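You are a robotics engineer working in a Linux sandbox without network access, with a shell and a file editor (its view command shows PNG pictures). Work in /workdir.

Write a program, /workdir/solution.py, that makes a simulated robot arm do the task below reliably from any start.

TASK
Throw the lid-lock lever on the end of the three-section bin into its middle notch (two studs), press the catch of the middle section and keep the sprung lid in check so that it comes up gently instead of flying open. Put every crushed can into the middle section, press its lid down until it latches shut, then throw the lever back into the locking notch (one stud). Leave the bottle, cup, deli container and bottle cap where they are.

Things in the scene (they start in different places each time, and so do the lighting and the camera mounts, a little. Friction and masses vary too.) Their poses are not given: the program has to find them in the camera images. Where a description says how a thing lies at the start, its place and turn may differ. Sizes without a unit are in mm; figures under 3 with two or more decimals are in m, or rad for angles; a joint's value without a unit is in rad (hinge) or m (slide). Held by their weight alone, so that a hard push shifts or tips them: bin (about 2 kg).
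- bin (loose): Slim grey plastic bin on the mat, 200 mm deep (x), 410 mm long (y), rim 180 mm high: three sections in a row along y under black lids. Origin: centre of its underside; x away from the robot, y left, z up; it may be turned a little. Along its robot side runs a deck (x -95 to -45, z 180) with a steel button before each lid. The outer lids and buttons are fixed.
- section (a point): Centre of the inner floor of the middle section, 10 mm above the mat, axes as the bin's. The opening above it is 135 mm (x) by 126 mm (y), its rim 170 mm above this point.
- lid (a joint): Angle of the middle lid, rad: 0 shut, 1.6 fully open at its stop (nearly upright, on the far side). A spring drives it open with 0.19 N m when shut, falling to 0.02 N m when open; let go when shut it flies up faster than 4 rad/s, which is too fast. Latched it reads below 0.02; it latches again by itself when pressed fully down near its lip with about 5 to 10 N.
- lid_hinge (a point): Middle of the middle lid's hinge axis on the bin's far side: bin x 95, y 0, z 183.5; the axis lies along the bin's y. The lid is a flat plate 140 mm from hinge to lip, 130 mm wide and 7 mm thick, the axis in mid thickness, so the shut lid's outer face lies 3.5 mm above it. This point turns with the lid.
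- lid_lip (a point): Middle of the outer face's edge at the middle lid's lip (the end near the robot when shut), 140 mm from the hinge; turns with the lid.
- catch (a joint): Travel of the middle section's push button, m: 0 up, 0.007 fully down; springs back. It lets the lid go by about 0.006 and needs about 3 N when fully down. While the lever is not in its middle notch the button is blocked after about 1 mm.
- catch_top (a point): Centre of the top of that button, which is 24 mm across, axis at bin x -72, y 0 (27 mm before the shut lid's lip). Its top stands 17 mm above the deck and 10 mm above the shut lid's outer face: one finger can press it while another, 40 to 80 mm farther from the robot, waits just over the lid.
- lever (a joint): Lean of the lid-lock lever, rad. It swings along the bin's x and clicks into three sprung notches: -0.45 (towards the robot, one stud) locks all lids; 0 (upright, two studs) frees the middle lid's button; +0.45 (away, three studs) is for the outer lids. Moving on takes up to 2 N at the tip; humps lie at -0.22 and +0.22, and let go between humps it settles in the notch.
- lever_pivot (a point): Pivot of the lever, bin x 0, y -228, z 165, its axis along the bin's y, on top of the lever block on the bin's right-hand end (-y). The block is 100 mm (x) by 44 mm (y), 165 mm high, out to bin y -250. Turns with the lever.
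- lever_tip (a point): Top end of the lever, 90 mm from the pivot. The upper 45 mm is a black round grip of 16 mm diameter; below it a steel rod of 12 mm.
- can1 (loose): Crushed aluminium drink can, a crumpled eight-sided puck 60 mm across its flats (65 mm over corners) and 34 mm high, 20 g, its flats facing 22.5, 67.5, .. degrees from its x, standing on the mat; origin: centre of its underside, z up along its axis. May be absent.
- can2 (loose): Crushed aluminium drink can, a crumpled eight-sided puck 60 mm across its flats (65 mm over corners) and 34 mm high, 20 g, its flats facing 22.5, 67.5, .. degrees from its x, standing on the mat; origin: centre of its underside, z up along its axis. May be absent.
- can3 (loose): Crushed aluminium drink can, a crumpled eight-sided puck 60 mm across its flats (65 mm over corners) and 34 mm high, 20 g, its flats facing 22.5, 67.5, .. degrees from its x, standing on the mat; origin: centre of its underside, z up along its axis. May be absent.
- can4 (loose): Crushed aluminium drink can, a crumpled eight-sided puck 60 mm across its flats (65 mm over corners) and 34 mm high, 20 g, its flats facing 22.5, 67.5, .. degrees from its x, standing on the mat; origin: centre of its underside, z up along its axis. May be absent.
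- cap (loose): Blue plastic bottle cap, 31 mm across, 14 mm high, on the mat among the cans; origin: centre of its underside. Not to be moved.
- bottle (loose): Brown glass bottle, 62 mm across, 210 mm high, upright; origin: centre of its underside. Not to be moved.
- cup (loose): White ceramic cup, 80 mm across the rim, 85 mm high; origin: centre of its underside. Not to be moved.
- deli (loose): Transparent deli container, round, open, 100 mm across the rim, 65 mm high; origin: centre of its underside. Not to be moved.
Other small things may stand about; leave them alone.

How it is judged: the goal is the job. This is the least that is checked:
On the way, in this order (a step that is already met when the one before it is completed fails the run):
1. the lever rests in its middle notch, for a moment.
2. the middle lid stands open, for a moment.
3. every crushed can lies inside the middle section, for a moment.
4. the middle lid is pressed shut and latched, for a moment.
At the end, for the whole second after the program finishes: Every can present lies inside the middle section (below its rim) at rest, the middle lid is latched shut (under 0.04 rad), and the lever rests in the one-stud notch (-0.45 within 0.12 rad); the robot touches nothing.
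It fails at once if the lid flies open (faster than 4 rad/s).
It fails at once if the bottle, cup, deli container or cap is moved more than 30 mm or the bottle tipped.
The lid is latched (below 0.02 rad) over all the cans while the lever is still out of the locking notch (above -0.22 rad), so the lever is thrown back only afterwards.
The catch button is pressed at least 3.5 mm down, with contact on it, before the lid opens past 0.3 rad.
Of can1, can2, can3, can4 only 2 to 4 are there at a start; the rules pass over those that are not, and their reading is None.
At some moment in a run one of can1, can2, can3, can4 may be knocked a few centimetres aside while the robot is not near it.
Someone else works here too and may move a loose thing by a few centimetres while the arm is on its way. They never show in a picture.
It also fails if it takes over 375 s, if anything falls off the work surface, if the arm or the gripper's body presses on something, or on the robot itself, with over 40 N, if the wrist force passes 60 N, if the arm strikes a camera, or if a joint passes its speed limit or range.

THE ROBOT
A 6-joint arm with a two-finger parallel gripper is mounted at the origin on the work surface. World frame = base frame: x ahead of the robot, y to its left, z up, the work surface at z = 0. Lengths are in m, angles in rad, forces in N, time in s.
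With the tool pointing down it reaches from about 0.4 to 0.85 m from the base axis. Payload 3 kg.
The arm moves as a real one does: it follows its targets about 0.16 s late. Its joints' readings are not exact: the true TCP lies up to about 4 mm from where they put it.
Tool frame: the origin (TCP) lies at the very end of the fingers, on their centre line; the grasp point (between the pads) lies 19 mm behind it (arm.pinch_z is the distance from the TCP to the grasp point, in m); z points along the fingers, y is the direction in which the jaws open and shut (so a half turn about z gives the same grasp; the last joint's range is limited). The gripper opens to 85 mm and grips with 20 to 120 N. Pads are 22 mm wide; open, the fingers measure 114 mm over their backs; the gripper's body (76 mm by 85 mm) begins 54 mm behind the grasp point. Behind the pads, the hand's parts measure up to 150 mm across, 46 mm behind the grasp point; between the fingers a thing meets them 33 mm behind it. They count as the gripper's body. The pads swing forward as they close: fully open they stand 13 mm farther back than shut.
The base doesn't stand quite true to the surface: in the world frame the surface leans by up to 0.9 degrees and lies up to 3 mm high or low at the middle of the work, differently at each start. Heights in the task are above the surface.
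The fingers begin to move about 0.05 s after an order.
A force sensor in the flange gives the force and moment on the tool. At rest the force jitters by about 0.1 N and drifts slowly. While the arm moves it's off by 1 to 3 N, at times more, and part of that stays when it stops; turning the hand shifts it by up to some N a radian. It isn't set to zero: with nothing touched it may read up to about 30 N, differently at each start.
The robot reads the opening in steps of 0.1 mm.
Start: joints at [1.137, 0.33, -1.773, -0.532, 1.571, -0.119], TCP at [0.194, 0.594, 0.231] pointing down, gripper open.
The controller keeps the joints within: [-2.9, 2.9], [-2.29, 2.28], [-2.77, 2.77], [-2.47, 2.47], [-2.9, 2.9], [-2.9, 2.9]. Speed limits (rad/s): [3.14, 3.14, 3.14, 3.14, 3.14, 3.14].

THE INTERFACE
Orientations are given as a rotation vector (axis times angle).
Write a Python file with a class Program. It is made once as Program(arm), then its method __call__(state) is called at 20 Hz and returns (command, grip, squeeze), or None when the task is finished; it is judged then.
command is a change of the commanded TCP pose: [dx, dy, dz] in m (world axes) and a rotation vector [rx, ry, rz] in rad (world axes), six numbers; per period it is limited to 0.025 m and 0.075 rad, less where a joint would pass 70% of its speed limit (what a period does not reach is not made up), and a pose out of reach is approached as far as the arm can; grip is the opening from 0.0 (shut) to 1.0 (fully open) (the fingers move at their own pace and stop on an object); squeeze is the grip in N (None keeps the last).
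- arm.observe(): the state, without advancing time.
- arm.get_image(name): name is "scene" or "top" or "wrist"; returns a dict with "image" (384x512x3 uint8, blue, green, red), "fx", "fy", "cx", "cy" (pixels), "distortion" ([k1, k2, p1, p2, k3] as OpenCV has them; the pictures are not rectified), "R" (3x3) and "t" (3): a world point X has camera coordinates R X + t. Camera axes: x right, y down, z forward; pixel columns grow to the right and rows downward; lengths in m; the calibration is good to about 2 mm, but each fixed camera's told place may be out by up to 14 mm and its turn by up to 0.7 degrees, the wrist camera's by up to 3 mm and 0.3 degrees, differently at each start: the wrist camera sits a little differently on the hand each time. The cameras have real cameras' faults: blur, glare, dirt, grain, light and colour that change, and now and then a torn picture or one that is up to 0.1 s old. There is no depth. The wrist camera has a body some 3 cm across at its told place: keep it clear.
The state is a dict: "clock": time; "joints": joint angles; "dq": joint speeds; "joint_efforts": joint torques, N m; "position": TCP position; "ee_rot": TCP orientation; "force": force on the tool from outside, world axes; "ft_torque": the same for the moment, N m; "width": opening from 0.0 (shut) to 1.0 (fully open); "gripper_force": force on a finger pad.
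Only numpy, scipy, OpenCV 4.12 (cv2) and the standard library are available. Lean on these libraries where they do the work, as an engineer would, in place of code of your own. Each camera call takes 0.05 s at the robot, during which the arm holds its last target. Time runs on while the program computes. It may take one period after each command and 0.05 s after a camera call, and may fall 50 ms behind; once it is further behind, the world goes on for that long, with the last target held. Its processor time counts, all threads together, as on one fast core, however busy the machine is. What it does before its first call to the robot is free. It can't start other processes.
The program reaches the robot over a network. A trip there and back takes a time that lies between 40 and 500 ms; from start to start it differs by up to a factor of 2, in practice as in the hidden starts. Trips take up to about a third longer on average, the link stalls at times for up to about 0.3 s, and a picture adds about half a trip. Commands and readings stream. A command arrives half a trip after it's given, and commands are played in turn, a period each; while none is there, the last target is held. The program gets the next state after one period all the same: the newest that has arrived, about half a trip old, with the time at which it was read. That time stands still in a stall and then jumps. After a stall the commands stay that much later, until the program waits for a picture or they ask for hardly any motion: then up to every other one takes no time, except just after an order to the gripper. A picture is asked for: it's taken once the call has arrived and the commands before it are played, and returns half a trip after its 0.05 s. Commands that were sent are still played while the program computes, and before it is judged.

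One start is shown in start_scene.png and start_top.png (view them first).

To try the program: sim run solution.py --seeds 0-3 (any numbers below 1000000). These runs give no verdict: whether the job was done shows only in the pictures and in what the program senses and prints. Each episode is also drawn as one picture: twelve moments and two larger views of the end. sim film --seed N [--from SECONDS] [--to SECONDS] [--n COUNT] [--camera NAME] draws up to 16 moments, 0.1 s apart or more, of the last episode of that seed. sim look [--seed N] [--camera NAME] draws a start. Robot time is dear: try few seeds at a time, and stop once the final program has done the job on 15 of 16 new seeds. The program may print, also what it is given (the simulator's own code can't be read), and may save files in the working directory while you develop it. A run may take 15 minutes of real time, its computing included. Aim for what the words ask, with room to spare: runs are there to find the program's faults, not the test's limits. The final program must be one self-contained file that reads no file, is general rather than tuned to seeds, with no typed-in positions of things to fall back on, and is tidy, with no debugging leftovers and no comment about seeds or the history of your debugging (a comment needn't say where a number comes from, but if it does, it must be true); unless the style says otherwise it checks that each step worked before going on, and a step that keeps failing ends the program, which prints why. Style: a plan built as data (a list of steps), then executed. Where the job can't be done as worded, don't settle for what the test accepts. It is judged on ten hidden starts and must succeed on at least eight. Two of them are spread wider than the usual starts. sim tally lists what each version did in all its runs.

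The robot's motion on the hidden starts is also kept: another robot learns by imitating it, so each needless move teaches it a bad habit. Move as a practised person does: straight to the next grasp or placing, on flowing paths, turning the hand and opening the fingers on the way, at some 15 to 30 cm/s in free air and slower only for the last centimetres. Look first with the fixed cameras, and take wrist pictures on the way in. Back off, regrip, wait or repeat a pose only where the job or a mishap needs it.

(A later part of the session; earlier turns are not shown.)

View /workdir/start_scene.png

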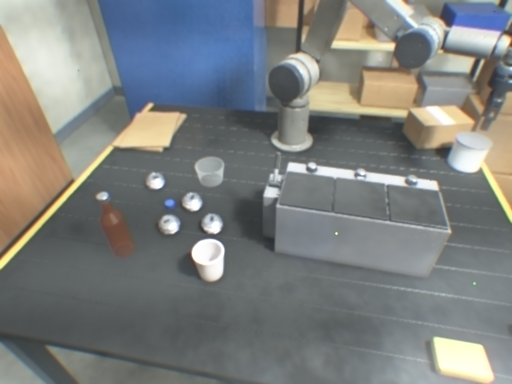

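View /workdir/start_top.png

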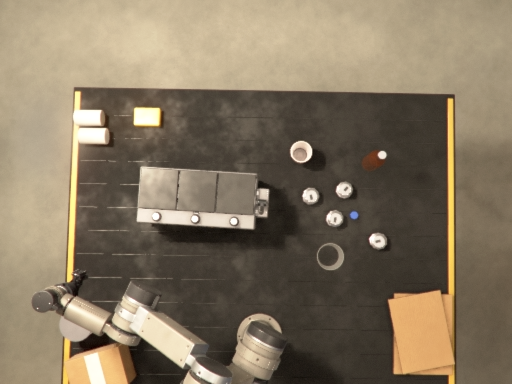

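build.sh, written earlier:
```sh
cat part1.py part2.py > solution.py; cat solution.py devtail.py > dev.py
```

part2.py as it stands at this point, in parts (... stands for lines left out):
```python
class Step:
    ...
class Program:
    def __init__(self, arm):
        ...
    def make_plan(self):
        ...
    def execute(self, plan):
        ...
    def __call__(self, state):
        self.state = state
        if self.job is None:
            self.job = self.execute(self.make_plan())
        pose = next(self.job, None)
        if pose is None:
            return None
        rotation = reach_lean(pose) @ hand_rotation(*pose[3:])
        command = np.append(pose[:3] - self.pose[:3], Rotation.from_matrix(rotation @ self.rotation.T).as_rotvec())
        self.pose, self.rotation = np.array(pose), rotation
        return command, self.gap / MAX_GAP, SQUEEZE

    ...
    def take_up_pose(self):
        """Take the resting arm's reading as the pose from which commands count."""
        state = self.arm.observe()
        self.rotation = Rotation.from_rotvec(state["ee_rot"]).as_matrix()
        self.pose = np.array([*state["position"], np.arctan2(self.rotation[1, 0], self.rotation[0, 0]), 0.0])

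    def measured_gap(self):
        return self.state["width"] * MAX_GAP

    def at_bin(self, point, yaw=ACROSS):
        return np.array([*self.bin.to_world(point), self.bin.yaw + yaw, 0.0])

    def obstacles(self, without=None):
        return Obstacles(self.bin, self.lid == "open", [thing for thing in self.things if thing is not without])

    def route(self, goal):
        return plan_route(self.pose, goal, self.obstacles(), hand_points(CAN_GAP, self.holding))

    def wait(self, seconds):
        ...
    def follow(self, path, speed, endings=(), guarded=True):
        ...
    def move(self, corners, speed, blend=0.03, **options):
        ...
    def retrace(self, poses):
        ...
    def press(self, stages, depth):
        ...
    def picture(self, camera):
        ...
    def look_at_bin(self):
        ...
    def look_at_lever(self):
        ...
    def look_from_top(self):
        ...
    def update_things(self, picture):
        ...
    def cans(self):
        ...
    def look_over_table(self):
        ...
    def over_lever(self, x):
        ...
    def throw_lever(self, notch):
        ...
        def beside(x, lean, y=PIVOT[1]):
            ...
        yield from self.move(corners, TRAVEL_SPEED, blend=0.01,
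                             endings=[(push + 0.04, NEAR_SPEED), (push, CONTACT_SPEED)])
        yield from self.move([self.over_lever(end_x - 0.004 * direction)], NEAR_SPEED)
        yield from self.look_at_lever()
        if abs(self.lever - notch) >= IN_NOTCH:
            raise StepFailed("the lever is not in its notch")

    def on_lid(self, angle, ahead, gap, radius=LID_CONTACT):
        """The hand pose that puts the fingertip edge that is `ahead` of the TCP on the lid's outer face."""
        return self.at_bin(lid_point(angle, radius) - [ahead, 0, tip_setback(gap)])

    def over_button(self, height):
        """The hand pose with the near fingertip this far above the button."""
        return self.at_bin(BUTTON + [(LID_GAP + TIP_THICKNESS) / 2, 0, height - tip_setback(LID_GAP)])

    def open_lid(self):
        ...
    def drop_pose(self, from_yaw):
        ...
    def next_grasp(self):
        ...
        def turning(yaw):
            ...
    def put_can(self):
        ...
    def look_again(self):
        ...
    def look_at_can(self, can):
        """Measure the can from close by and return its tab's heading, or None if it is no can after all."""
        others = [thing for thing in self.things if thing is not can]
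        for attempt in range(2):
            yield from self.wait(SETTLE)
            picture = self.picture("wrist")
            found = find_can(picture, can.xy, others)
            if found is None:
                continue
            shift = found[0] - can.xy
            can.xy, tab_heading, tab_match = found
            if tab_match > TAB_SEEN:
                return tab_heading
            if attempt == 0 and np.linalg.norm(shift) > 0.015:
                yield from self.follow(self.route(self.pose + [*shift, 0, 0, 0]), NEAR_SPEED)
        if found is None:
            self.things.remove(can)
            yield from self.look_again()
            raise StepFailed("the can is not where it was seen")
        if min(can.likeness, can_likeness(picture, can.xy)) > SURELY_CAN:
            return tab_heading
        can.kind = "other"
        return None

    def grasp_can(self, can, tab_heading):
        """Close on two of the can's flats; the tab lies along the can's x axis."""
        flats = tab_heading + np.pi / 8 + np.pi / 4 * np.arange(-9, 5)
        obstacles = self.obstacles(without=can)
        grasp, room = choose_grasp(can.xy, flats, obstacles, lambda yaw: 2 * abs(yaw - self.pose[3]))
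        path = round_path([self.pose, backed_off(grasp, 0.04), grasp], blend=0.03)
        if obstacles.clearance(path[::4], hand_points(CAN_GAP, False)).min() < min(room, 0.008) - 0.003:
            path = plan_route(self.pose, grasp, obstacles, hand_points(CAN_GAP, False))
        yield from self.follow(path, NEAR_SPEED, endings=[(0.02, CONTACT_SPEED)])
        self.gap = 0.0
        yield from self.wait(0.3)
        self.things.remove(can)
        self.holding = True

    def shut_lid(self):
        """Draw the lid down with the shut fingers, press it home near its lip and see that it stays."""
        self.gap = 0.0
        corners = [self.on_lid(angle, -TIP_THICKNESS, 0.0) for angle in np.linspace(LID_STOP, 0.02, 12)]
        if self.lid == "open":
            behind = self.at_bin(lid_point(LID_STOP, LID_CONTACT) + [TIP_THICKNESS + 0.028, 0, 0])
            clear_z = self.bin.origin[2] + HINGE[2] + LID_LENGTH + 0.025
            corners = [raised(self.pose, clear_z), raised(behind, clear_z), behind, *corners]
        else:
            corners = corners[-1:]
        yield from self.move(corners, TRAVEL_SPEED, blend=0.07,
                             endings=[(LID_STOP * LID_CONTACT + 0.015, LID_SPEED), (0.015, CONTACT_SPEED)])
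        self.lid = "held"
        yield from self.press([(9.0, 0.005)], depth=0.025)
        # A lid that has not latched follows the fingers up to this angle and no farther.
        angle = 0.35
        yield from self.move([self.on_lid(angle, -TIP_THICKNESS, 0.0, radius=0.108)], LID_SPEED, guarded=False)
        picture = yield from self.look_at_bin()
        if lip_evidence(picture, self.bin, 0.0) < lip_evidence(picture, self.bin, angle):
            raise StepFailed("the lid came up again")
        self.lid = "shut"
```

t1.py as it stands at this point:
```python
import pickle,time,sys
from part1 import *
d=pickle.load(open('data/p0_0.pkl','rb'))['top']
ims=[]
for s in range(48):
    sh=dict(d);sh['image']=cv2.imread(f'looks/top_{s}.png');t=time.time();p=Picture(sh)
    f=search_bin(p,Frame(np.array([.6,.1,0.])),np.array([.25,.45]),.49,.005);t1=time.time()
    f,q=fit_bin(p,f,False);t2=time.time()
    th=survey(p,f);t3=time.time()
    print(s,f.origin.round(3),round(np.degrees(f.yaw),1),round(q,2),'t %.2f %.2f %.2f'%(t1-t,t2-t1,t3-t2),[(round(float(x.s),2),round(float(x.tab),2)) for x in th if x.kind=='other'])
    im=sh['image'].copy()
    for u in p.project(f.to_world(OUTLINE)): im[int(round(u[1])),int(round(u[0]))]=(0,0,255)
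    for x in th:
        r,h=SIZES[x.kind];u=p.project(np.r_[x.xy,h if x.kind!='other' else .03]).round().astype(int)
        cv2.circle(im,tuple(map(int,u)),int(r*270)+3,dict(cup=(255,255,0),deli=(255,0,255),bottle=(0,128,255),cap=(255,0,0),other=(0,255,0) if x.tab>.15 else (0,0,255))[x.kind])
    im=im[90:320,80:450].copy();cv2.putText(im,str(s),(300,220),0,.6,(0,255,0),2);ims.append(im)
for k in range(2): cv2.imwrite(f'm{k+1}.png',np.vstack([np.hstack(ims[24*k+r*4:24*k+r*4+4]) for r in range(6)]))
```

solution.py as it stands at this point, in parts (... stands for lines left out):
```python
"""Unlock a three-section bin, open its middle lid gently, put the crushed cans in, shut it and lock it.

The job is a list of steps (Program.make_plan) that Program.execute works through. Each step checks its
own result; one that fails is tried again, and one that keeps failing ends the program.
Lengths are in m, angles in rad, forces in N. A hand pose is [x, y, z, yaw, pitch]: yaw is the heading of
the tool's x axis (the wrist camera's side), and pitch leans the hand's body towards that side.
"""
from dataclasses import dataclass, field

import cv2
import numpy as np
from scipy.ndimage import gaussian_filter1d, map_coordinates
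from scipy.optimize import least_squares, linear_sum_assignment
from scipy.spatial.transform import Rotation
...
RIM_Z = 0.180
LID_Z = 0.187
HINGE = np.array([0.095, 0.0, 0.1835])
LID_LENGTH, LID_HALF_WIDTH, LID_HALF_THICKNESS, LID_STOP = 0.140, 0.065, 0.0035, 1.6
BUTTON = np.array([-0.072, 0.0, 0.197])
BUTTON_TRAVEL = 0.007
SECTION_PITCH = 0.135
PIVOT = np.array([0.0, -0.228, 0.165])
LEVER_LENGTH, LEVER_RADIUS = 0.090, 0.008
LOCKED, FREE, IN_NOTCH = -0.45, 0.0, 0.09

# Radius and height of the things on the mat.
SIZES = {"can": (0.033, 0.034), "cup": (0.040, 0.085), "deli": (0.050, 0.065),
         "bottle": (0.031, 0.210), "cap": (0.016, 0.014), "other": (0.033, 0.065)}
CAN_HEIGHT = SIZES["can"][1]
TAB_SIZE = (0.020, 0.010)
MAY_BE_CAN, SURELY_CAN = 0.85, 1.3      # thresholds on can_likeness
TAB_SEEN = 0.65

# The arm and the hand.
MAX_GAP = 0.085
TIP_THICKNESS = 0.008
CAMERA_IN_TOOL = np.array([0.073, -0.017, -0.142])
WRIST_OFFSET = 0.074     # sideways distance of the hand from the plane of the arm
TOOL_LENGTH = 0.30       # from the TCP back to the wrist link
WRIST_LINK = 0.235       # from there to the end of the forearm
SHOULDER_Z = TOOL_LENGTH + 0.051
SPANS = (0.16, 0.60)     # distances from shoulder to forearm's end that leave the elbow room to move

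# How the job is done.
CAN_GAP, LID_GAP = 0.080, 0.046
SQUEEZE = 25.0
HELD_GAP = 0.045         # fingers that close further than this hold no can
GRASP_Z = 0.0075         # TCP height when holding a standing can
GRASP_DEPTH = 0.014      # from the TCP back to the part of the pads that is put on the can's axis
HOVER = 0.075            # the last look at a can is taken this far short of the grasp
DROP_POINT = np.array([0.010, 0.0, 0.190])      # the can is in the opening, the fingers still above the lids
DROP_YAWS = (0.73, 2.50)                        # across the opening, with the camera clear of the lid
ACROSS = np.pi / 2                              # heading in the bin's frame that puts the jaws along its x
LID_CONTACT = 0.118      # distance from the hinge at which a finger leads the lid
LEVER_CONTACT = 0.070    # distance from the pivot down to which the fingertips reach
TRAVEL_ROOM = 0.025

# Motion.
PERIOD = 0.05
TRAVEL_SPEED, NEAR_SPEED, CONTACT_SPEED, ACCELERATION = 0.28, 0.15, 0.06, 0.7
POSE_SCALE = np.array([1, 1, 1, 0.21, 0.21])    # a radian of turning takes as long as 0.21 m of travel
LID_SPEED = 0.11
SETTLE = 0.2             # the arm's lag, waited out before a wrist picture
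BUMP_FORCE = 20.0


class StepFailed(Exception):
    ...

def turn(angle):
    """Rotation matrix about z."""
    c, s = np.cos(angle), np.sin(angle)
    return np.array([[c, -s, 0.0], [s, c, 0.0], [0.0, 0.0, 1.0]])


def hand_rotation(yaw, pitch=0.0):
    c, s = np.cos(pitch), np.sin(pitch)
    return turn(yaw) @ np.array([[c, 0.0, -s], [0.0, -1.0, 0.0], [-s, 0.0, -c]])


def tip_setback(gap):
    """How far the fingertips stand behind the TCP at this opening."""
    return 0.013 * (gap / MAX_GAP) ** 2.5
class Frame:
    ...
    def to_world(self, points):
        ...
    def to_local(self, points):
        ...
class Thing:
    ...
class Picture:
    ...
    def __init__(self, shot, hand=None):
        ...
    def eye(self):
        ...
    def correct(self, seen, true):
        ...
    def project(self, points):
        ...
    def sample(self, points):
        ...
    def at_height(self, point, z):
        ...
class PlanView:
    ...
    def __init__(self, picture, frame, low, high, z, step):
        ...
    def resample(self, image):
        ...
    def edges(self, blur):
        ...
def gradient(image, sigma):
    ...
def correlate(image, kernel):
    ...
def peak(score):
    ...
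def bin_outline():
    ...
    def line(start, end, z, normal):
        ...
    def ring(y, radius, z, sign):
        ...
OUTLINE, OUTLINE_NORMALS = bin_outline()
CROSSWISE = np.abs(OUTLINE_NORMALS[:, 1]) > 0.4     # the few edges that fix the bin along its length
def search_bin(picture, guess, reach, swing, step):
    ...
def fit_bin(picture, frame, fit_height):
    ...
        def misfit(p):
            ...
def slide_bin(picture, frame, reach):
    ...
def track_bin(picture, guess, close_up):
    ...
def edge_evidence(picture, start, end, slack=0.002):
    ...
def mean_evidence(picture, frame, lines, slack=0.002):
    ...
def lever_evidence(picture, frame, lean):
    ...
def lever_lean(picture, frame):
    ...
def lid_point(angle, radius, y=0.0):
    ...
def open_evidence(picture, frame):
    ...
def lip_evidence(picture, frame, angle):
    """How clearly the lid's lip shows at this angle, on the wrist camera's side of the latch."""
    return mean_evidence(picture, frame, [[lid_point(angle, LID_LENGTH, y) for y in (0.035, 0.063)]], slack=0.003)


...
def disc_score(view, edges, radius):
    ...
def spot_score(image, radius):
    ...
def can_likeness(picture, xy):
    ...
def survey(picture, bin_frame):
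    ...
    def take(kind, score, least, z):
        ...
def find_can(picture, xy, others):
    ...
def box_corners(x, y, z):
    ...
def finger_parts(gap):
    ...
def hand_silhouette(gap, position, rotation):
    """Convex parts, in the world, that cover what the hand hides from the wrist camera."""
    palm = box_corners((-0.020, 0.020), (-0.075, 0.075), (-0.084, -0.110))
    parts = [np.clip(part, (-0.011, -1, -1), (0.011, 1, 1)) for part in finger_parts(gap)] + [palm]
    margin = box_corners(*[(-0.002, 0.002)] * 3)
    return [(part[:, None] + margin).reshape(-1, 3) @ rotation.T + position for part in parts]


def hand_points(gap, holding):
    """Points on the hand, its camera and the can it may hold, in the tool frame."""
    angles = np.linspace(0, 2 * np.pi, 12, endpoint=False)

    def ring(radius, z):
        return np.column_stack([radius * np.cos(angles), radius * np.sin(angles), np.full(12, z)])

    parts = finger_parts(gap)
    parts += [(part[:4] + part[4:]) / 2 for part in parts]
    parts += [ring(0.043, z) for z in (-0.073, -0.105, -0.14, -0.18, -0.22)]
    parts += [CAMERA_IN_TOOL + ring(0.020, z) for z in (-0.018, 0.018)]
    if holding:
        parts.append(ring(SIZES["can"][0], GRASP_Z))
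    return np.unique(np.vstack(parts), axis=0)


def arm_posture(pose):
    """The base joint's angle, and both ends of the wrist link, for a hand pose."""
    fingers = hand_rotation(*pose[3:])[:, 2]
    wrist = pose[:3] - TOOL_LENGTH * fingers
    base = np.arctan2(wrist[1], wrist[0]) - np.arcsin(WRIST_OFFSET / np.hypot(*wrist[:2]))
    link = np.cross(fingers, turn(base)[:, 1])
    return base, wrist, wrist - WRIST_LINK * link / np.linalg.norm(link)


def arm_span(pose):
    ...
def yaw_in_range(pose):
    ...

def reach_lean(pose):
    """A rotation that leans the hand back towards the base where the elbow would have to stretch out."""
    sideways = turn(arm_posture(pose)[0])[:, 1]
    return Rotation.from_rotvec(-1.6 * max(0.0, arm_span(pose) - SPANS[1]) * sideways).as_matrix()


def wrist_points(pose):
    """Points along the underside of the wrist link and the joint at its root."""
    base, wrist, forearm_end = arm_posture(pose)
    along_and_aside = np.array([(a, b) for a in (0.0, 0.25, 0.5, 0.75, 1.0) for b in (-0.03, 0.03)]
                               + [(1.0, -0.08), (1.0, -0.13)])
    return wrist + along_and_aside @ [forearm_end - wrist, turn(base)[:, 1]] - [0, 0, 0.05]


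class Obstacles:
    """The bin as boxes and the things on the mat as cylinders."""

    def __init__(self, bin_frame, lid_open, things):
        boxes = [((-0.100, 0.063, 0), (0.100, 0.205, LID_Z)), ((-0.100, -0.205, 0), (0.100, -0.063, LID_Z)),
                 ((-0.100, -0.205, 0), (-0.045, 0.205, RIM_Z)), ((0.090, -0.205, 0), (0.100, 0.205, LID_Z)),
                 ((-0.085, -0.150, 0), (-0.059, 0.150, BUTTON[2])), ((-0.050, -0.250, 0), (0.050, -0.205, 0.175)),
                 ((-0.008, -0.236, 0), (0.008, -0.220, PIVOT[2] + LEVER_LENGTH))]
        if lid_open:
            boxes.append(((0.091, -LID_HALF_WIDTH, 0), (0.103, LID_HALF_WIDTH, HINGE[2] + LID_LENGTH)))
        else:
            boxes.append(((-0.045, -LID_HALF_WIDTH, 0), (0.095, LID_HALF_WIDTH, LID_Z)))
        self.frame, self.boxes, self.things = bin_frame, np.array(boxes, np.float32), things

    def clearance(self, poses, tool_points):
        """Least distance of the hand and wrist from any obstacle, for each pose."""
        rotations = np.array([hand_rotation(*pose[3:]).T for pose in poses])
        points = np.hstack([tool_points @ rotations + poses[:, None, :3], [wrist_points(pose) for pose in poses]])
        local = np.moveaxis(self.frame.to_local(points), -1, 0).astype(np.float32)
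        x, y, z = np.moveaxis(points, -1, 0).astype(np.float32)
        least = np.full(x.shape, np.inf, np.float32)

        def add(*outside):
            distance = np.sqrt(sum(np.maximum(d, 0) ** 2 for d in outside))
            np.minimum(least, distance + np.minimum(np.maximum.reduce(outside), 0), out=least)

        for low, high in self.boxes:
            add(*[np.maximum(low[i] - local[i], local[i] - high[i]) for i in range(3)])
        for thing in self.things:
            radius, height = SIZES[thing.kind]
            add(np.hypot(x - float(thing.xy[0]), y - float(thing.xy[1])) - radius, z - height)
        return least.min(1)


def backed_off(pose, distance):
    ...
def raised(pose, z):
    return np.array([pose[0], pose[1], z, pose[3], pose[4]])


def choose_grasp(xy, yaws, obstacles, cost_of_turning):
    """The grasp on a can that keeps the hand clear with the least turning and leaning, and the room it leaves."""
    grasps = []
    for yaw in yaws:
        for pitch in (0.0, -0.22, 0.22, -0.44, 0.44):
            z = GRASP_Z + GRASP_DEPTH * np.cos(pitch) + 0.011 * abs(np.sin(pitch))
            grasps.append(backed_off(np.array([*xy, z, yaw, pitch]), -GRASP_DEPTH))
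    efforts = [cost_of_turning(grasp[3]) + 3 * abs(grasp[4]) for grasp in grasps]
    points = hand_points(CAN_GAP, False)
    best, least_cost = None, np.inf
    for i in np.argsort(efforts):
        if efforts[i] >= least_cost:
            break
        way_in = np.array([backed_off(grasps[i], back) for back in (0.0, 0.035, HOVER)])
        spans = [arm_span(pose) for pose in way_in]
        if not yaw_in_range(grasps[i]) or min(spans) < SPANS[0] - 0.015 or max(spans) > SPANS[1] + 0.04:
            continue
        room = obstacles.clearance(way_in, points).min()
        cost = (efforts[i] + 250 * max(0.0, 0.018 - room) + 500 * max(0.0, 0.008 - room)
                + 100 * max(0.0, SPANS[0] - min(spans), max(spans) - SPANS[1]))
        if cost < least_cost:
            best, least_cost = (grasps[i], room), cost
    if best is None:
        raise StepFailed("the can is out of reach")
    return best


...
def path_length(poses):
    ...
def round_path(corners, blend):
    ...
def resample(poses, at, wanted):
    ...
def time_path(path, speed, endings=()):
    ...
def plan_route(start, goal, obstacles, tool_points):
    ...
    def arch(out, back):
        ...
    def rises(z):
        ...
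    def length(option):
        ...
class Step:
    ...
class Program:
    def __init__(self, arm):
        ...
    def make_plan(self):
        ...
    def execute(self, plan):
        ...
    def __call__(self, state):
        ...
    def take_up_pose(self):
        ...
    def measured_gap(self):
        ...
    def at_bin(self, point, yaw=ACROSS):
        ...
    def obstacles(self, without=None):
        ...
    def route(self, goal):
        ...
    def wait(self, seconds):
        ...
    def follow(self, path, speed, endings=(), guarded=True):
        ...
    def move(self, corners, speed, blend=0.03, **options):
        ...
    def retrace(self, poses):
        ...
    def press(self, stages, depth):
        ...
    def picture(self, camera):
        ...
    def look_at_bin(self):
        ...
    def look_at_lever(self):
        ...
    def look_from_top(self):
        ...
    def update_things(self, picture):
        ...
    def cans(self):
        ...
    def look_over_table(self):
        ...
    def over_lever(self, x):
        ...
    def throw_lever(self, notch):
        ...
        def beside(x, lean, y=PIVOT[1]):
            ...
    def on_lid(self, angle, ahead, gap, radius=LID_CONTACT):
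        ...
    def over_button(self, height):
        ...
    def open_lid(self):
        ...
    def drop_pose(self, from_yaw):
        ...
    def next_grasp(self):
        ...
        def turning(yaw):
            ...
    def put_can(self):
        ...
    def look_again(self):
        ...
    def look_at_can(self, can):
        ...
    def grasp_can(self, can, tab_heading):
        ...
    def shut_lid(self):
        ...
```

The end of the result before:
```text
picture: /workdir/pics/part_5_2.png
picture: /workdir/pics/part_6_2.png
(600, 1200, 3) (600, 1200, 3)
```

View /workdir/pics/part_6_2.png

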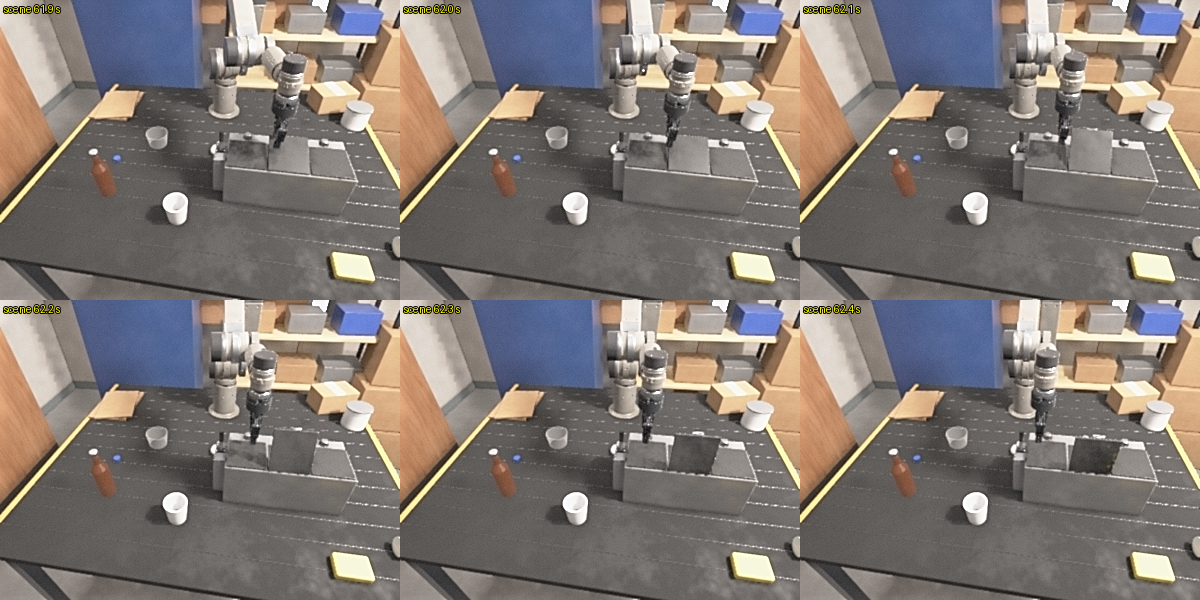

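```bash
cd /workdir; python3 - <<'E'
s=open('part1.py').read()
def rep(a,b):
    global s
    assert a in s,a
    s=s.replace(a,b)
rep('''A hand pose is [x, y, z, yaw, pitch]: yaw is the heading of
the tool's x axis (the wrist camera's side), and pitch leans the hand's body towards that side.''','''A hand pose is [x, y, z, yaw, pitch, roll]: yaw is the
heading of the tool's x axis (the wrist camera's side), pitch leans the hand's body towards that side, and
roll lowers the finger on the tool's +y side.''')
rep('''def hand_rotation(yaw, pitch=0.0):
    c, s = np.cos(pitch), np.sin(pitch)
    return turn(yaw) @ np.array([[c, 0.0, -s], [0.0, -1.0, 0.0], [-s, 0.0, -c]])''','''def hand_pose(position, yaw, pitch=0.0, roll=0.0):
    return np.array([*position, yaw, pitch, roll])


def hand_rotation(pose):
    (cos_pitch, cos_roll), (sin_pitch, sin_roll) = np.cos(pose[4:]), np.sin(pose[4:])
    pitched = np.array([[cos_pitch, 0.0, -sin_pitch], [0.0, -1.0, 0.0], [-sin_pitch, 0.0, -cos_pitch]])
    rolled = np.array([[1.0, 0.0, 0.0], [0.0, cos_roll, -sin_roll], [0.0, sin_roll, cos_roll]])
    return turn(pose[3]) @ pitched @ rolled''')
s=s.replace("hand_rotation(*pose[3:])","hand_rotation(pose)")
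rep("return pose - np.append(hand_rotation(pose)[:, 2] * distance, [0, 0])","return np.append(pose[:3] - distance * hand_rotation(pose)[:, 2], pose[3:])")
rep("return np.array([pose[0], pose[1], z, pose[3], pose[4]])","return np.array([*pose[:2], z, *pose[3:]])")
rep("np.array([*xy, z, yaw, pitch])","hand_pose([*xy, z], yaw, pitch)")
rep("[1, 1, 1, 0.21, 0.21])","[1, 1, 1, 0.21, 0.21, 0.21])")
rep("TOOL_LENGTH = 0.30 ","TOOL_LENGTH = 0.227");rep("WRIST_LINK = 0.235","WRIST_LINK = 0.232");rep("SHOULDER_Z = TOOL_LENGTH + 0.051","SHOULDER_Z = 0.2755")
rep("-1.6 * max","-1.9 * max")
rep("for y in (0.035, 0.063)]], slack=0.003)","for y in (0.030, 0.060)]], slack=0.003)")
rep("TAB_SEEN = 0.65","TAB_SEEN = 0.65                         # threshold on the tab's match in a wrist picture")
rep("LID_CONTACT = 0.118","BUTTON_ROLL = 0.037      # halves the far finger's gap to the lid at the moment the catch lets go\nLID_CONTACT = 0.118")
a=s.index("def hand_points");b=s.index("def arm_posture")
s=s[:a]+'''def hand_balls(holding):
    """Balls (x, y, z, radius) in the tool frame that make up the open hand, its camera and the can it may hold."""
    angles = np.linspace(0, 2 * np.pi, 12, endpoint=False)

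    def ring(radius, z):
        return np.column_stack([radius * np.cos(angles), radius * np.sin(angles), np.full(12, z)])

    parts = finger_parts(CAN_GAP)
    parts += [(part[:4] + part[4:]) / 2 for part in parts] + [ring(0.043, -0.073), ring(0.043, -0.095)]
    if holding:
        parts.append(ring(SIZES["can"][0], GRASP_Z))
    points = np.unique(np.vstack(parts), axis=0)
    body = [(0.0, 0.0, -back, 0.045) for back in np.arange(0.115, 0.29, 0.02)]
    return np.vstack([np.column_stack([points, np.zeros(len(points))]), body, [*CAMERA_IN_TOOL, 0.027]])


'''+s[b:]
a=s.index("def wrist_points");b=s.index("class Obstacles")
s=s[:a]+'''# Balls along the wrist link and the joint at its root: share of the way to the root, offset to the left, radius.
WRIST_BALLS = np.array([(share, 0.0, 0.040) for share in np.linspace(0, 1, 11)]
                       + [(1.0, aside, 0.048) for aside in np.linspace(-0.12, 0.0, 6)])


def wrist_centres(pose):
    base, wrist, forearm_end = arm_posture(pose)
    return wrist + WRIST_BALLS[:, :2] @ [forearm_end - wrist, turn(base)[:, 1]]


'''+s[b:]
rep("def clearance(self, poses, tool_points)","def clearance(self, poses, balls)")
rep("np.hstack([tool_points @ rotations + poses[:, None, :3], [wrist_points(pose) for pose in poses]])","np.hstack([balls[:, :3] @ rotations + poses[:, None, :3], [wrist_centres(pose) for pose in poses]])")
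rep("return least.min(1)","return np.min(least - np.append(balls[:, 3], WRIST_BALLS[:, 2]), axis=1)")
rep("points = hand_points(CAN_GAP, False)","balls = hand_balls(holding=False)");rep("clearance(way_in, points)","clearance(way_in, balls)")
s=s.replace("tool_points","balls")
rep("(0.0, -0.22, 0.22, -0.44, 0.44)","(0.0, -0.2, 0.2, -0.4, 0.4, -0.6, 0.6)")
rep("link = np.cross(fingers, turn(base)[:, 1])","link = np.array([-fingers[2] * np.cos(base), -fingers[2] * np.sin(base), fingers @ turn(base)[:, 0]])")
open('part1.py','w').write(s)

s=open('part2.py').read()
s=s.replace("hand_rotation(*pose[3:])","hand_rotation(pose)")
rep('''np.array([*state["position"], np.arctan2(self.rotation[1, 0], self.rotation[0, 0]), 0.0])''','''hand_pose(state["position"], np.arctan2(self.rotation[1, 0], self.rotation[0, 0]))''')
rep('''    def at_bin(self, point, yaw=ACROSS):
        return np.array([*self.bin.to_world(point), self.bin.yaw + yaw, 0.0])''','''    def at_bin(self, point, yaw=ACROSS, roll=0.0):
        return hand_pose(self.bin.to_world(point), self.bin.yaw + yaw, roll=roll)''')
rep("hand_points(CAN_GAP, self.holding)","hand_balls(self.holding)")
s=s.replace("hand_points(CAN_GAP, False)","hand_balls(False)")
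rep("self.pose + [*shift, 0, 0, 0]","self.pose + hand_pose([*shift, 0.0], 0.0)")
rep('''        return self.at_bin(BUTTON + [(LID_GAP + TIP_THICKNESS) / 2, 0, height - tip_setback(LID_GAP)])''','''        aside = (LID_GAP + TIP_THICKNESS) / 2
        return self.at_bin(BUTTON + [aside, 0, height - tip_setback(LID_GAP) - aside * BUTTON_ROLL], roll=BUTTON_ROLL)''')
rep("< 0.45:\n","< 0.35:\n")
rep('''    def on_lid(self, angle, ahead, gap, radius=LID_CONTACT):''','''    def on_lid(self, angle, ahead, gap, radius=LID_CONTACT, y=0.0):''')
rep("lid_point(angle, radius) - [ahead","lid_point(angle, radius, y) - [ahead")
a=s.index("        # A lid that has not latched");b=s.index("            raise StepFailed(\"the lid came up")
s=s[:a]+'''        # Look from nearer the hinge, on the way to the lever; an unlatched lid rises as far as the fingers and no more.
        viewpoint = self.on_lid(0.35, -TIP_THICKNESS, 0.0, radius=0.070, y=-0.030)
        yield from self.move([raised(self.pose, self.pose[2] + 0.018), viewpoint], LID_SPEED, guarded=False)
        picture = yield from self.look_at_bin()
        if lip_evidence(picture, self.bin, 0.0) < lip_evidence(picture, self.bin, 0.35):
'''+s[b:]
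a=s.index("        others = [thing for thing in self.things if thing is not can]\n        for attempt");b=s.index("    def grasp_can")
s=s[:a]+'''        others = [thing for thing in self.things if thing is not can]
        for first_look in (True, False):
            yield from self.wait(SETTLE)
            picture = self.picture("wrist")
            found = find_can(picture, can.xy, others)
            if found is None:
                continue
            shift = found[0] - can.xy
            can.xy, tab_heading, tab_match = found
            ragged = can_likeness(picture, can.xy) > SURELY_CAN
            if ragged and tab_match > TAB_SEEN:
                return tab_heading
            if first_look and np.linalg.norm(shift) > 0.015:
                yield from self.follow(self.route(self.pose + hand_pose([*shift, 0.0], 0.0)), NEAR_SPEED)
        if found is None:
            self.things.remove(can)
            yield from self.look_again()
            raise StepFailed("the can is not where it was seen")
        if ragged + (tab_match > TAB_SEEN) + (can.likeness > SURELY_CAN) >= 2:
            return tab_heading
        can.kind = "other"
        return None

'''+s[b:]
rep("if ragged + (tab_match > TAB_SEEN) + (can.likeness > SURELY_CAN) >= 2:","if sum([ragged, tab_match > TAB_SEEN, can.likeness > SURELY_CAN]) >= 2:")
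open('part2.py','w').write(s)
E
sh build.sh; cat > t3.py <<'E'
import pickle,time
from solution import *
d=pickle.load(open('data/p0_0.pkl','rb'))['top']
for s in range(48):
    sh=dict(d);sh['image']=cv2.imread(f'looks/top_{s}.png');p=Picture(sh);t=time.time()
    f=search_bin(p,Frame(np.array([.6,0,0.])),np.array([.28,.55]),.56,.007);f,q=fit_bin(p,f,False);t1=time.time();th=survey(p,f);t2=time.time()
    P=Program(None);P.bin=f;P.things=th;P.lid='open';P.pose=P.at_bin([.05,-.05,.346]);o=[];tm=0
    while P.cans():
        t3=time.time();P.holding=False;c,g=P.next_grasp();h=backed_off(g,HOVER);r=P.route(h);tm=max(tm,time.time()-t3)
        ob=P.obstacles(c);room=ob.clearance(np.array([g,h]),hand_balls(False)).min();c1=ob.clearance(r[::3],hand_balls(False)).min()
        P.things.remove(c);P.pose=g;P.holding=True;dp=P.drop_pose(g[3]);r2=P.route(dp);c2=P.obstacles().clearance(r2[::3],hand_balls(True)).min();P.pose=dp
        sp=[arm_span(x) for x in np.vstack([r,r2])[::5]]
        o.append('[y%d p%.1f r%d/%d/%d z%d/%d s%d-%d]'%(np.degrees(g[3]),g[4],room*1000,c1*1000,c2*1000,r[:,2].max()*1000,r2[:,2].max()*1000,min(sp)*1000,max(sp)*1000))
    print(s,'%.2f'%q,*o,'t %.2f'%tm)
E
python3 t3.py
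```

```text
0 0.73 [y95 p0.0 r38/33/11 z351/259 s236-532] [y46 p0.0 r28/11/11 z289/299 s435-488] [y46 p0.0 r89/11/12 z291/299 s401-460] [y91 p0.0 r20/11/11 z286/286 s347-452] t 0.06
1 0.84 [y69 p0.0 r49/30/12 z352/299 s313-437] [y51 p0.0 r20/11/12 z291/325 s197-383] [y51 p0.0 r20/11/11 z291/291 s329-462] [y51 p0.0 r43/11/12 z293/329 s329-439] t 0.06
2 0.84 [y29 p0.0 r19/18/11 z351/316 s397-500] [y40 p0.0 r47/11/12 z290/299 s251-426] t 0.06
3 0.92 [y130 p0.2 r20/27/17 z351/359 s409-517] [y123 p0.0 r53/21/21 z323/330 s382-474] [y108 p0.0 r29/21/21 z323/329 s415-497] t 0.06
4 0.76 [y22 p0.0 r23/27/12 z350/317 s382-477] [y34 p0.0 r57/11/12 z291/299 s375-426] [y34 p0.0 r42/11/11 z291/299 s225-401] [y34 p0.0 r42/11/12 z317/317 s379-494] t 0.06
5 0.81 [y57 p0.0 r40/33/11 z352/299 s430-522] [y39 p0.0 r32/11/11 z249/248 s207-433] t 0.02
6 0.85 [y111 p0.0 r22/33/21 z352/299 s232-443] [y134 p-0.2 r15/21/13 z365/365 s333-537] [y119 p0.0 r68/21/21 z324/331 s333-401] [y29 p0.0 r25/21/12 z337/299 s333-497] t 0.14
7 0.81 [y51 p0.0 r29/33/11 z352/299 s317-432] [y2 p0.4 r-2/4/-3 z343/391 s315-740] t 0.29
8 0.82 [y56 p0.0 r34/33/12 z352/299 s266-481] [y38 p0.0 r30/11/12 z290/299 s381-447] [y8 p0.0 r16/11/12 z292/299 s381-512] t 0.06
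9 0.67 [y68 p0.0 r48/29/12 z351/299 s307-431] [y80 p0.0 r21/11/12 z292/299 s319-480] [y50 p0.0 r33/11/12 z277/299 s306-373] t 0.10
10 0.86 [y53 p0.0 r23/33/11 z353/299 s351-539] [y34 p0.0 r49/11/11 z291/299 s421-483] [y34 p0.0 r87/11/12 z291/299 s256-476] [y34 p0.0 r48/11/12 z325/331 s376-500] t 0.06
11 0.88 [y71 p-0.4 r17/27/11 z350/294 s340-527] [y8 p-0.2 r18/11/11 z290/298 s337-426] t 0.07
12 0.55 [y84 p0.0 r21/28/11 z350/372 s420-521] [y21 p0.0 r23/11/12 z292/299 s365-442] t 0.05
13 0.83 [y122 p0.0 r19/26/19 z351/335 s285-462] [y56 p0.0 r17/21/12 z367/318 s364-473] t 0.13
14 0.78 [y67 p0.0 r36/33/13 z352/247 s259-496] [y94 p0.0 r18/11/12 z291/299 s385-504] t 0.06
15 0.83 [y82 p-0.2 r18/28/12 z350/372 s351-530] [y33 p0.0 r72/11/12 z289/299 s245-377] t 0.07
16 0.80 [y70 p0.0 r55/28/12 z351/299 s293-445] [y22 p-0.2 r25/11/11 z324/330 s291-462] t 0.07
17 0.80 [y57 p0.0 r53/28/12 z352/299 s336-488] [y39 p0.0 r42/11/12 z292/299 s385-447] [y39 p0.0 r34/11/11 z285/328 s336-438] t 0.05
18 0.88 [y62 p0.0 r15/33/11 z351/291 s380-511] [y44 p0.0 r23/11/12 z291/325 s274-427] t 0.05
19 0.84 [y53 p0.0 r65/33/12 z352/299 s204-476] [y35 p0.0 r25/11/12 z290/290 s384-433] [y35 p0.0 r63/11/12 z285/292 s384-504] t 0.06
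20 0.86 [y77 p-0.4 r36/29/12 z350/364 s332-456] [y44 p0.0 r43/11/12 z289/289 s332-421] [y44 p0.0 r29/11/12 z289/299 s291-368] [y44 p0.0 r59/11/11 z291/299 s332-447] t 0.08
21 0.77 [y83 p-0.4 r20/27/11 z350/370 s354-484] [y35 p0.0 r56/11/11 z318/282 s353-430] t 0.06
22 0.68 [y98 p0.0 r17/30/13 z352/259 s332-537] [y50 p0.0 r27/11/11 z290/299 s431-489] [y50 p0.0 r38/11/12 z284/320 s412-476] t 0.08
23 0.83 [y52 p0.0 r77/33/11 z351/319 s386-503] [y34 p0.0 r56/11/12 z292/299 s283-444] [y34 p-0.2 r25/11/12 z287/325 s361-489] t 0.08
24 0.84 [y54 p0.0 r22/33/12 z353/299 s327-441] [y36 p0.0 r18/11/11 z288/299 s224-359] [y36 p0.0 r22/11/11 z291/299 s306-369] [y36 p0.0 r34/11/11 z291/299 s326-478] t 0.08
25 0.80 [y63 p0.0 r26/33/12 z352/321 s398-493] [y30 p0.0 r19/11/12 z285/328 s276-439] [y45 p0.0 r72/11/12 z287/332 s336-442] t 0.04
26 0.90 [y63 p0.0 r35/33/12 z352/299 s430-530] [y45 p0.0 r29/11/13 z248/248 s239-439] t 0.02
27 0.94 [y86 p-0.2 r30/33/13 z353/284 s264-492] [y38 p0.0 r38/11/12 z289/299 s388-458] [y38 p0.0 r93/11/12 z291/299 s388-480] [y113 p-0.6 r7/11/7 z360/371 s388-721] t 0.19
28 0.85 [y127 p0.0 r17/25/17 z350/362 s387-480] [y105 p0.0 r22/21/21 z322/329 s300-435] [y30 p0.0 r30/21/12 z292/299 s244-408] t 0.07
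29 0.79 [y131 p0.0 r20/26/20 z351/370 s358-483] [y49 p0.0 r28/21/12 z328/299 s279-410] [y38 p0.0 r15/11/12 z322/292 s355-497] t 0.07
30 0.75 [y63 p0.0 r19/33/12 z352/299 s314-496] [y45 p0.0 r49/11/12 z291/299 s396-460] [y45 p0.0 r21/11/11 z282/282 s237-414] t 0.05
31 0.89 [y119 p0.0 r21/32/21 z352/299 s295-473] [y97 p0.0 r22/21/21 z290/299 s271-395] t 0.06
32 0.83 [y69 p0.0 r41/33/11 z352/299 s293-520] [y51 p0.0 r27/11/12 z292/328 s431-534] [y51 p0.0 r26/11/12 z325/331 s401-504] t 0.06
33 0.73 [y55 p0.0 r35/29/11 z351/299 s357-461] [y111 p-0.4 r0/11/0 z361/375 s354-650] t 0.22
34 0.76 [y68 p0.0 r54/30/11 z352/277 s201-488] [y49 p0.0 r31/11/12 z292/299 s390-514] [y49 p0.0 r52/11/11 z284/366 s371-469] [y19 p0.0 r23/11/12 z285/321 s281-434] t 0.09
35 0.62 [y40 p0.0 r25/33/12 z353/299 s342-483] [y37 p0.0 r47/11/11 z291/299 s380-466] [y37 p0.0 r52/11/12 z322/329 s380-481] t 0.07
36 0.77 [y43 p-0.4 r19/33/11 z353/331 s345-489] [y40 p0.0 r27/11/12 z292/299 s386-463] [y40 p0.0 r102/11/12 z285/329 s358-437] t 0.09
37 0.77 [y50 p0.0 r15/19/12 z353/316 s355-474] [y17 p0.0 r20/11/12 z290/299 s353-439] [y47 p0.0 r26/11/12 z291/299 s353-524] [y2 p0.0 r16/11/12 z284/292 s324-382] t 0.08
38 0.82 [y62 p0.0 r47/33/11 z351/299 s328-439] [y43 p0.0 r53/11/12 z290/299 s297-363] [y43 p0.0 r23/11/12 z292/328 s325-509] t 0.06
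39 0.80 [y63 p0.0 r17/17/12 z352/329 s417-504] [y89 p0.0 r21/11/11 z286/330 s268-456] t 0.05
40 0.83 [y66 p0.0 r48/33/12 z352/289 s338-446] [y48 p0.0 r56/11/12 z291/299 s298-369] [y48 p0.0 r55/11/12 z293/328 s337-445] [y18 p0.0 r23/11/12 z285/329 s290-393] t 0.06
41 0.70 [y66 p0.0 r21/33/12 z352/299 s390-531] [y48 p0.0 r69/11/11 z287/330 s398-487] t 0.05
42 0.73 [y67 p0.0 r22/33/12 z352/328 s387-486] [y19 p0.0 r25/11/12 z285/328 s312-433] t 0.04
43 0.78 [y65 p0.0 r25/33/11 z351/291 s345-460] [y47 p0.0 r34/11/12 z320/299 s290-396] [y47 p0.0 r26/11/12 z287/331 s286-397] t 0.05
44 0.88 [y55 p-0.2 r18/29/12 z353/298 s332-449] [y52 p0.0 r18/11/11 z291/290 s331-516] [y52 p0.0 r61/11/12 z291/299 s331-444] [y52 p0.0 r61/11/12 z285/328 s331-483] t 0.05
45 0.78 [y66 p0.0 r34/33/12 z352/328 s361-461] [y18 p0.0 r25/11/11 z286/329 s289-411] t 0.04
46 0.90 [y63 p0.0 r34/33/11 z351/299 s413-519] [y45 p0.0 r58/11/12 z285/328 s412-514] t 0.04
47 0.76 [y54 p0.0 r50/29/12 z350/319 s444-530] [y36 p0.0 r39/11/12 z290/299 s353-462] [y66 p0.0 r28/11/12 z292/299 s441-497] [y36 p0.0 r21/11/12 z293/299 s428-499] t 0.06
```

```bash
cd /workdir; cat > t7.py <<'E'
import pickle,time
from solution import *
np.set_printoptions(precision=0,suppress=True,linewidth=220)
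d=pickle.load(open('data/p0_0.pkl','rb'))['top']
for s in (7,27,33):
    sh=dict(d);sh['image']=cv2.imread(f'looks/top_{s}.png');p=Picture(sh)
    f=search_bin(p,Frame(np.array([.6,0,0.])),np.array([.28,.55]),.56,.007);f,q=fit_bin(p,f,False);th=survey(p,f)
    c=max([t for t in th if t.kind=='can'],key=lambda t:t.xy[0]+t.xy[1]);print(s,'can',c.xy*1000,'in bin',f.to_local([*c.xy,0])*1000,'cup',[(t.xy-c.xy)*1000 for t in th if t.kind=='cup'],'lever',f.to_world(PIVOT)*1000)
    ob=Obstacles(f,True,[t for t in th if t is not c]);Y=np.radians(np.arange(-150,151,15));print('      ',np.degrees(Y))
    for dx in (0,.01,-.01):
      for pi in (-.8,-.6,-.4,-.2,0,.2,.4,.6,.8):
        r=[]
        for y in Y:
            g=backed_off(hand_pose([*(c.xy+dx*np.array([np.cos(y),np.sin(y)])),GRASP_Z+GRASP_DEPTH*np.cos(pi)+.011*abs(np.sin(pi))],y,pi),-GRASP_DEPTH)
            r.append(ob.clearance(np.array([backed_off(g,b) for b in (0,.035,HOVER)]),hand_balls(False)).min()*1000)
        if dx==0: print('%5.1f '%pi,np.array(r))
        elif max(r)>5: print(dx,pi,'%d at %d'%(max(r),np.degrees(Y[np.argmax(r)])))
E
python3 t7.py
```

```text
7 can [ 666. -148.] in bin [ 200. -215.   -0.] cup [array([ 85., -47.])] lever [ 466. -130.  165.]
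       [-150. -135. -120. -105.  -90.  -75.  -60.  -45.  -30.  -15.    0.   15.   30.   45.   60.   75.   90.  105.  120.  135.  150.]
 -0.8  [-30. -34. -43. -37. -86. -73. -73. -99. -97. -68. -62. -45. -31. -20. -23. -12. -28. -23. -30. -34. -34.]
 -0.6  [ -29.  -13.  -39.  -41.  -58.  -79.  -92. -103.  -91.  -70.  -51.  -62.  -48.  -40.  -22.  -20.  -28.  -18.  -16.  -21.  -21.]
 -0.4  [-21. -29. -48. -30. -34. -59. -74. -78. -77. -70. -59. -59. -47. -40. -38. -39. -41. -20.  -3.  -7.  -8.]
 -0.2  [-39. -43. -33. -22. -16. -31. -42. -44. -48. -49. -46. -40. -32. -33. -32. -30. -32. -41. -35. -29. -26.]
  0.0  [-19. -19. -19. -19. -19. -19. -19. -19. -19. -19. -19. -19. -19. -19. -19. -19. -19. -19. -19. -19. -19.]
  0.2  [-32. -33. -32. -30. -32. -41. -35. -29. -26. -25. -27. -31. -39. -43. -33. -22. -16. -31. -42. -44. -48.]
  0.4  [-47. -40. -38. -39. -41. -20.  -3.  -7.  -8.  -7.  -4.  -8. -21. -29. -48. -30. -34. -59. -74. -78. -77.]
  0.6  [ -48.  -40.  -22.  -20.  -28.  -18.  -16.  -22.  -22.  -21.  -17.  -15.  -29.  -13.  -39.  -41.  -58.  -79.  -92. -103.  -91.]
  0.8  [-31. -20. -23. -12. -28. -23. -30. -34. -34. -34. -31. -23. -30. -34. -43. -37. -86. -73. -73. -99. -97.]
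27 can [ 733. -113.] in bin [ 168. -219.   -0.] cup [array([ 161., -147.])] lever [ 564. -112.  165.]
       [-150. -135. -120. -105.  -90.  -75.  -60.  -45.  -30.  -15.    0.   15.   30.   45.   60.   75.   90.  105.  120.  135.  150.]
 -0.8  [  11.  -29.  -44.  -44.  -73.  -61.  -67.  -91. -103.  -72.  -58.  -45.  -23.   -7.   -2.   10.   10.   28.   39.   36.   41.]
 -0.6  [ 16.  -9. -40. -35. -58. -70. -86. -93. -89. -72. -52. -56. -39. -29. -21.   2.  -9.  -3.  18.  42.  52.]
 -0.4  [-11. -26. -24. -11. -38. -53. -60. -67. -67. -69. -58. -44. -39. -38. -25. -25. -29. -25. -12.   0.   9.]
 -0.2  [-20. -14.  -4.  -9. -22. -34. -44. -43. -47. -49. -47. -42. -35. -41. -36. -40. -35. -35. -29. -21. -22.]
  0.0  [ -7.  -7.  -7.  -7.  -7.  -7.  -7.  -7.  -7.  -7.  -7.  -7.  -7.  -7.  -7.  -7.  -7.  -7. -13. -25. -31.]
  0.2  [-35. -41. -36. -40. -35. -35. -29. -21. -22. -21. -22. -23. -20. -14.  -4.  -9. -22. -34. -44. -45. -47.]
  0.4  [-39. -38. -25. -25. -29. -25. -12.   0.   9.  13.  11.   2. -11. -26. -24. -11. -38. -53. -60. -68. -67.]
  0.6  [-39. -29. -21.   2.  -9.  -3.  18.  15.  32.  64.  55.  43.  16.  -9. -40. -35. -58. -70. -86. -93. -89.]
  0.8  [ -23.   -7.   -2.   10.   10.   28.   -4.  -17.   11.   49.   55.   44.   11.  -29.  -44.  -44.  -73.  -61.  -67.  -91. -103.]
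0.01 -0.8 46 at 150
0.01 -0.6 42 at 150
0.01 -0.4 6 at 150
0.01 0.4 17 at -14
0.01 0.6 64 at 0
0.01 0.8 51 at 14
-0.01 -0.8 38 at 119
-0.01 -0.6 62 at 150
-0.01 -0.4 13 at 150
-0.01 0.4 9 at -14
-0.01 0.6 56 at -14
-0.01 0.8 55 at -14
33 can [ 719. -141.] in bin [ 207. -263.   -0.] cup [array([ 56., -95.])] lever [516. -88. 165.]
       [-150. -135. -120. -105.  -90.  -75.  -60.  -45.  -30.  -15.    0.   15.   30.   45.   60.   75.   90.  105.  120.  135.  150.]
 -0.8  [   3.   15.  -27.  -51.  -82.  -95. -111. -104.  -77.  -61.  -42.  -20.  -27.   -6.  -17.  -23.  -22.  -34.  -34.  -34.  -23.]
 -0.6  [ -1.  12. -28. -48. -55. -90. -95. -79. -66. -61. -48. -30. -16.  -8. -16. -10.  -9. -16. -18. -16.  -9.]
 -0.4  [ -3. -20. -48. -39. -32. -57. -77. -75. -64. -52. -54. -47. -35. -30. -12.  -8.  -9.  -1.  -1.   1.   4.]
 -0.2  [-37. -45. -44. -33. -24. -26. -36. -43. -48. -45. -45. -37. -35. -28. -29. -30. -38. -39. -35. -27. -21.]
  0.0  [-40. -40. -40. -40. -40. -40. -40. -40. -40. -40. -40. -40. -40. -40. -40. -40. -40. -40. -40. -40. -40.]
  0.2  [-35. -28. -29. -30. -38. -39. -35. -27. -21. -19. -23. -29. -37. -45. -44. -33. -24. -26. -36. -43. -48.]
  0.4  [-35. -30. -12.  -8.  -9.  -1.  -1.   1.   4.  -0. -12.  -6.  -3. -20. -48. -39. -32. -57. -77. -75. -64.]
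  0.6  [-16.  -8. -16. -10. -12. -22. -22. -16.  -9. -10. -16.  -3.  -1.  12. -28. -48. -55. -90. -95. -79. -66.]
  0.8  [ -27.   -6.  -17.  -23.  -22.  -34.  -34.  -34.  -23.  -23.  -18.   -6.    3.   15.  -27.  -51.  -82.  -95. -111. -104.  -77.]
0.01 -0.8 12 at -135
0.01 -0.4 11 at 150
0.01 0.6 20 at 45
0.01 0.8 12 at 45
-0.01 -0.8 12 at -135
-0.01 -0.6 20 at -135
-0.01 0.4 11 at -29
-0.01 0.8 12 at 45
```

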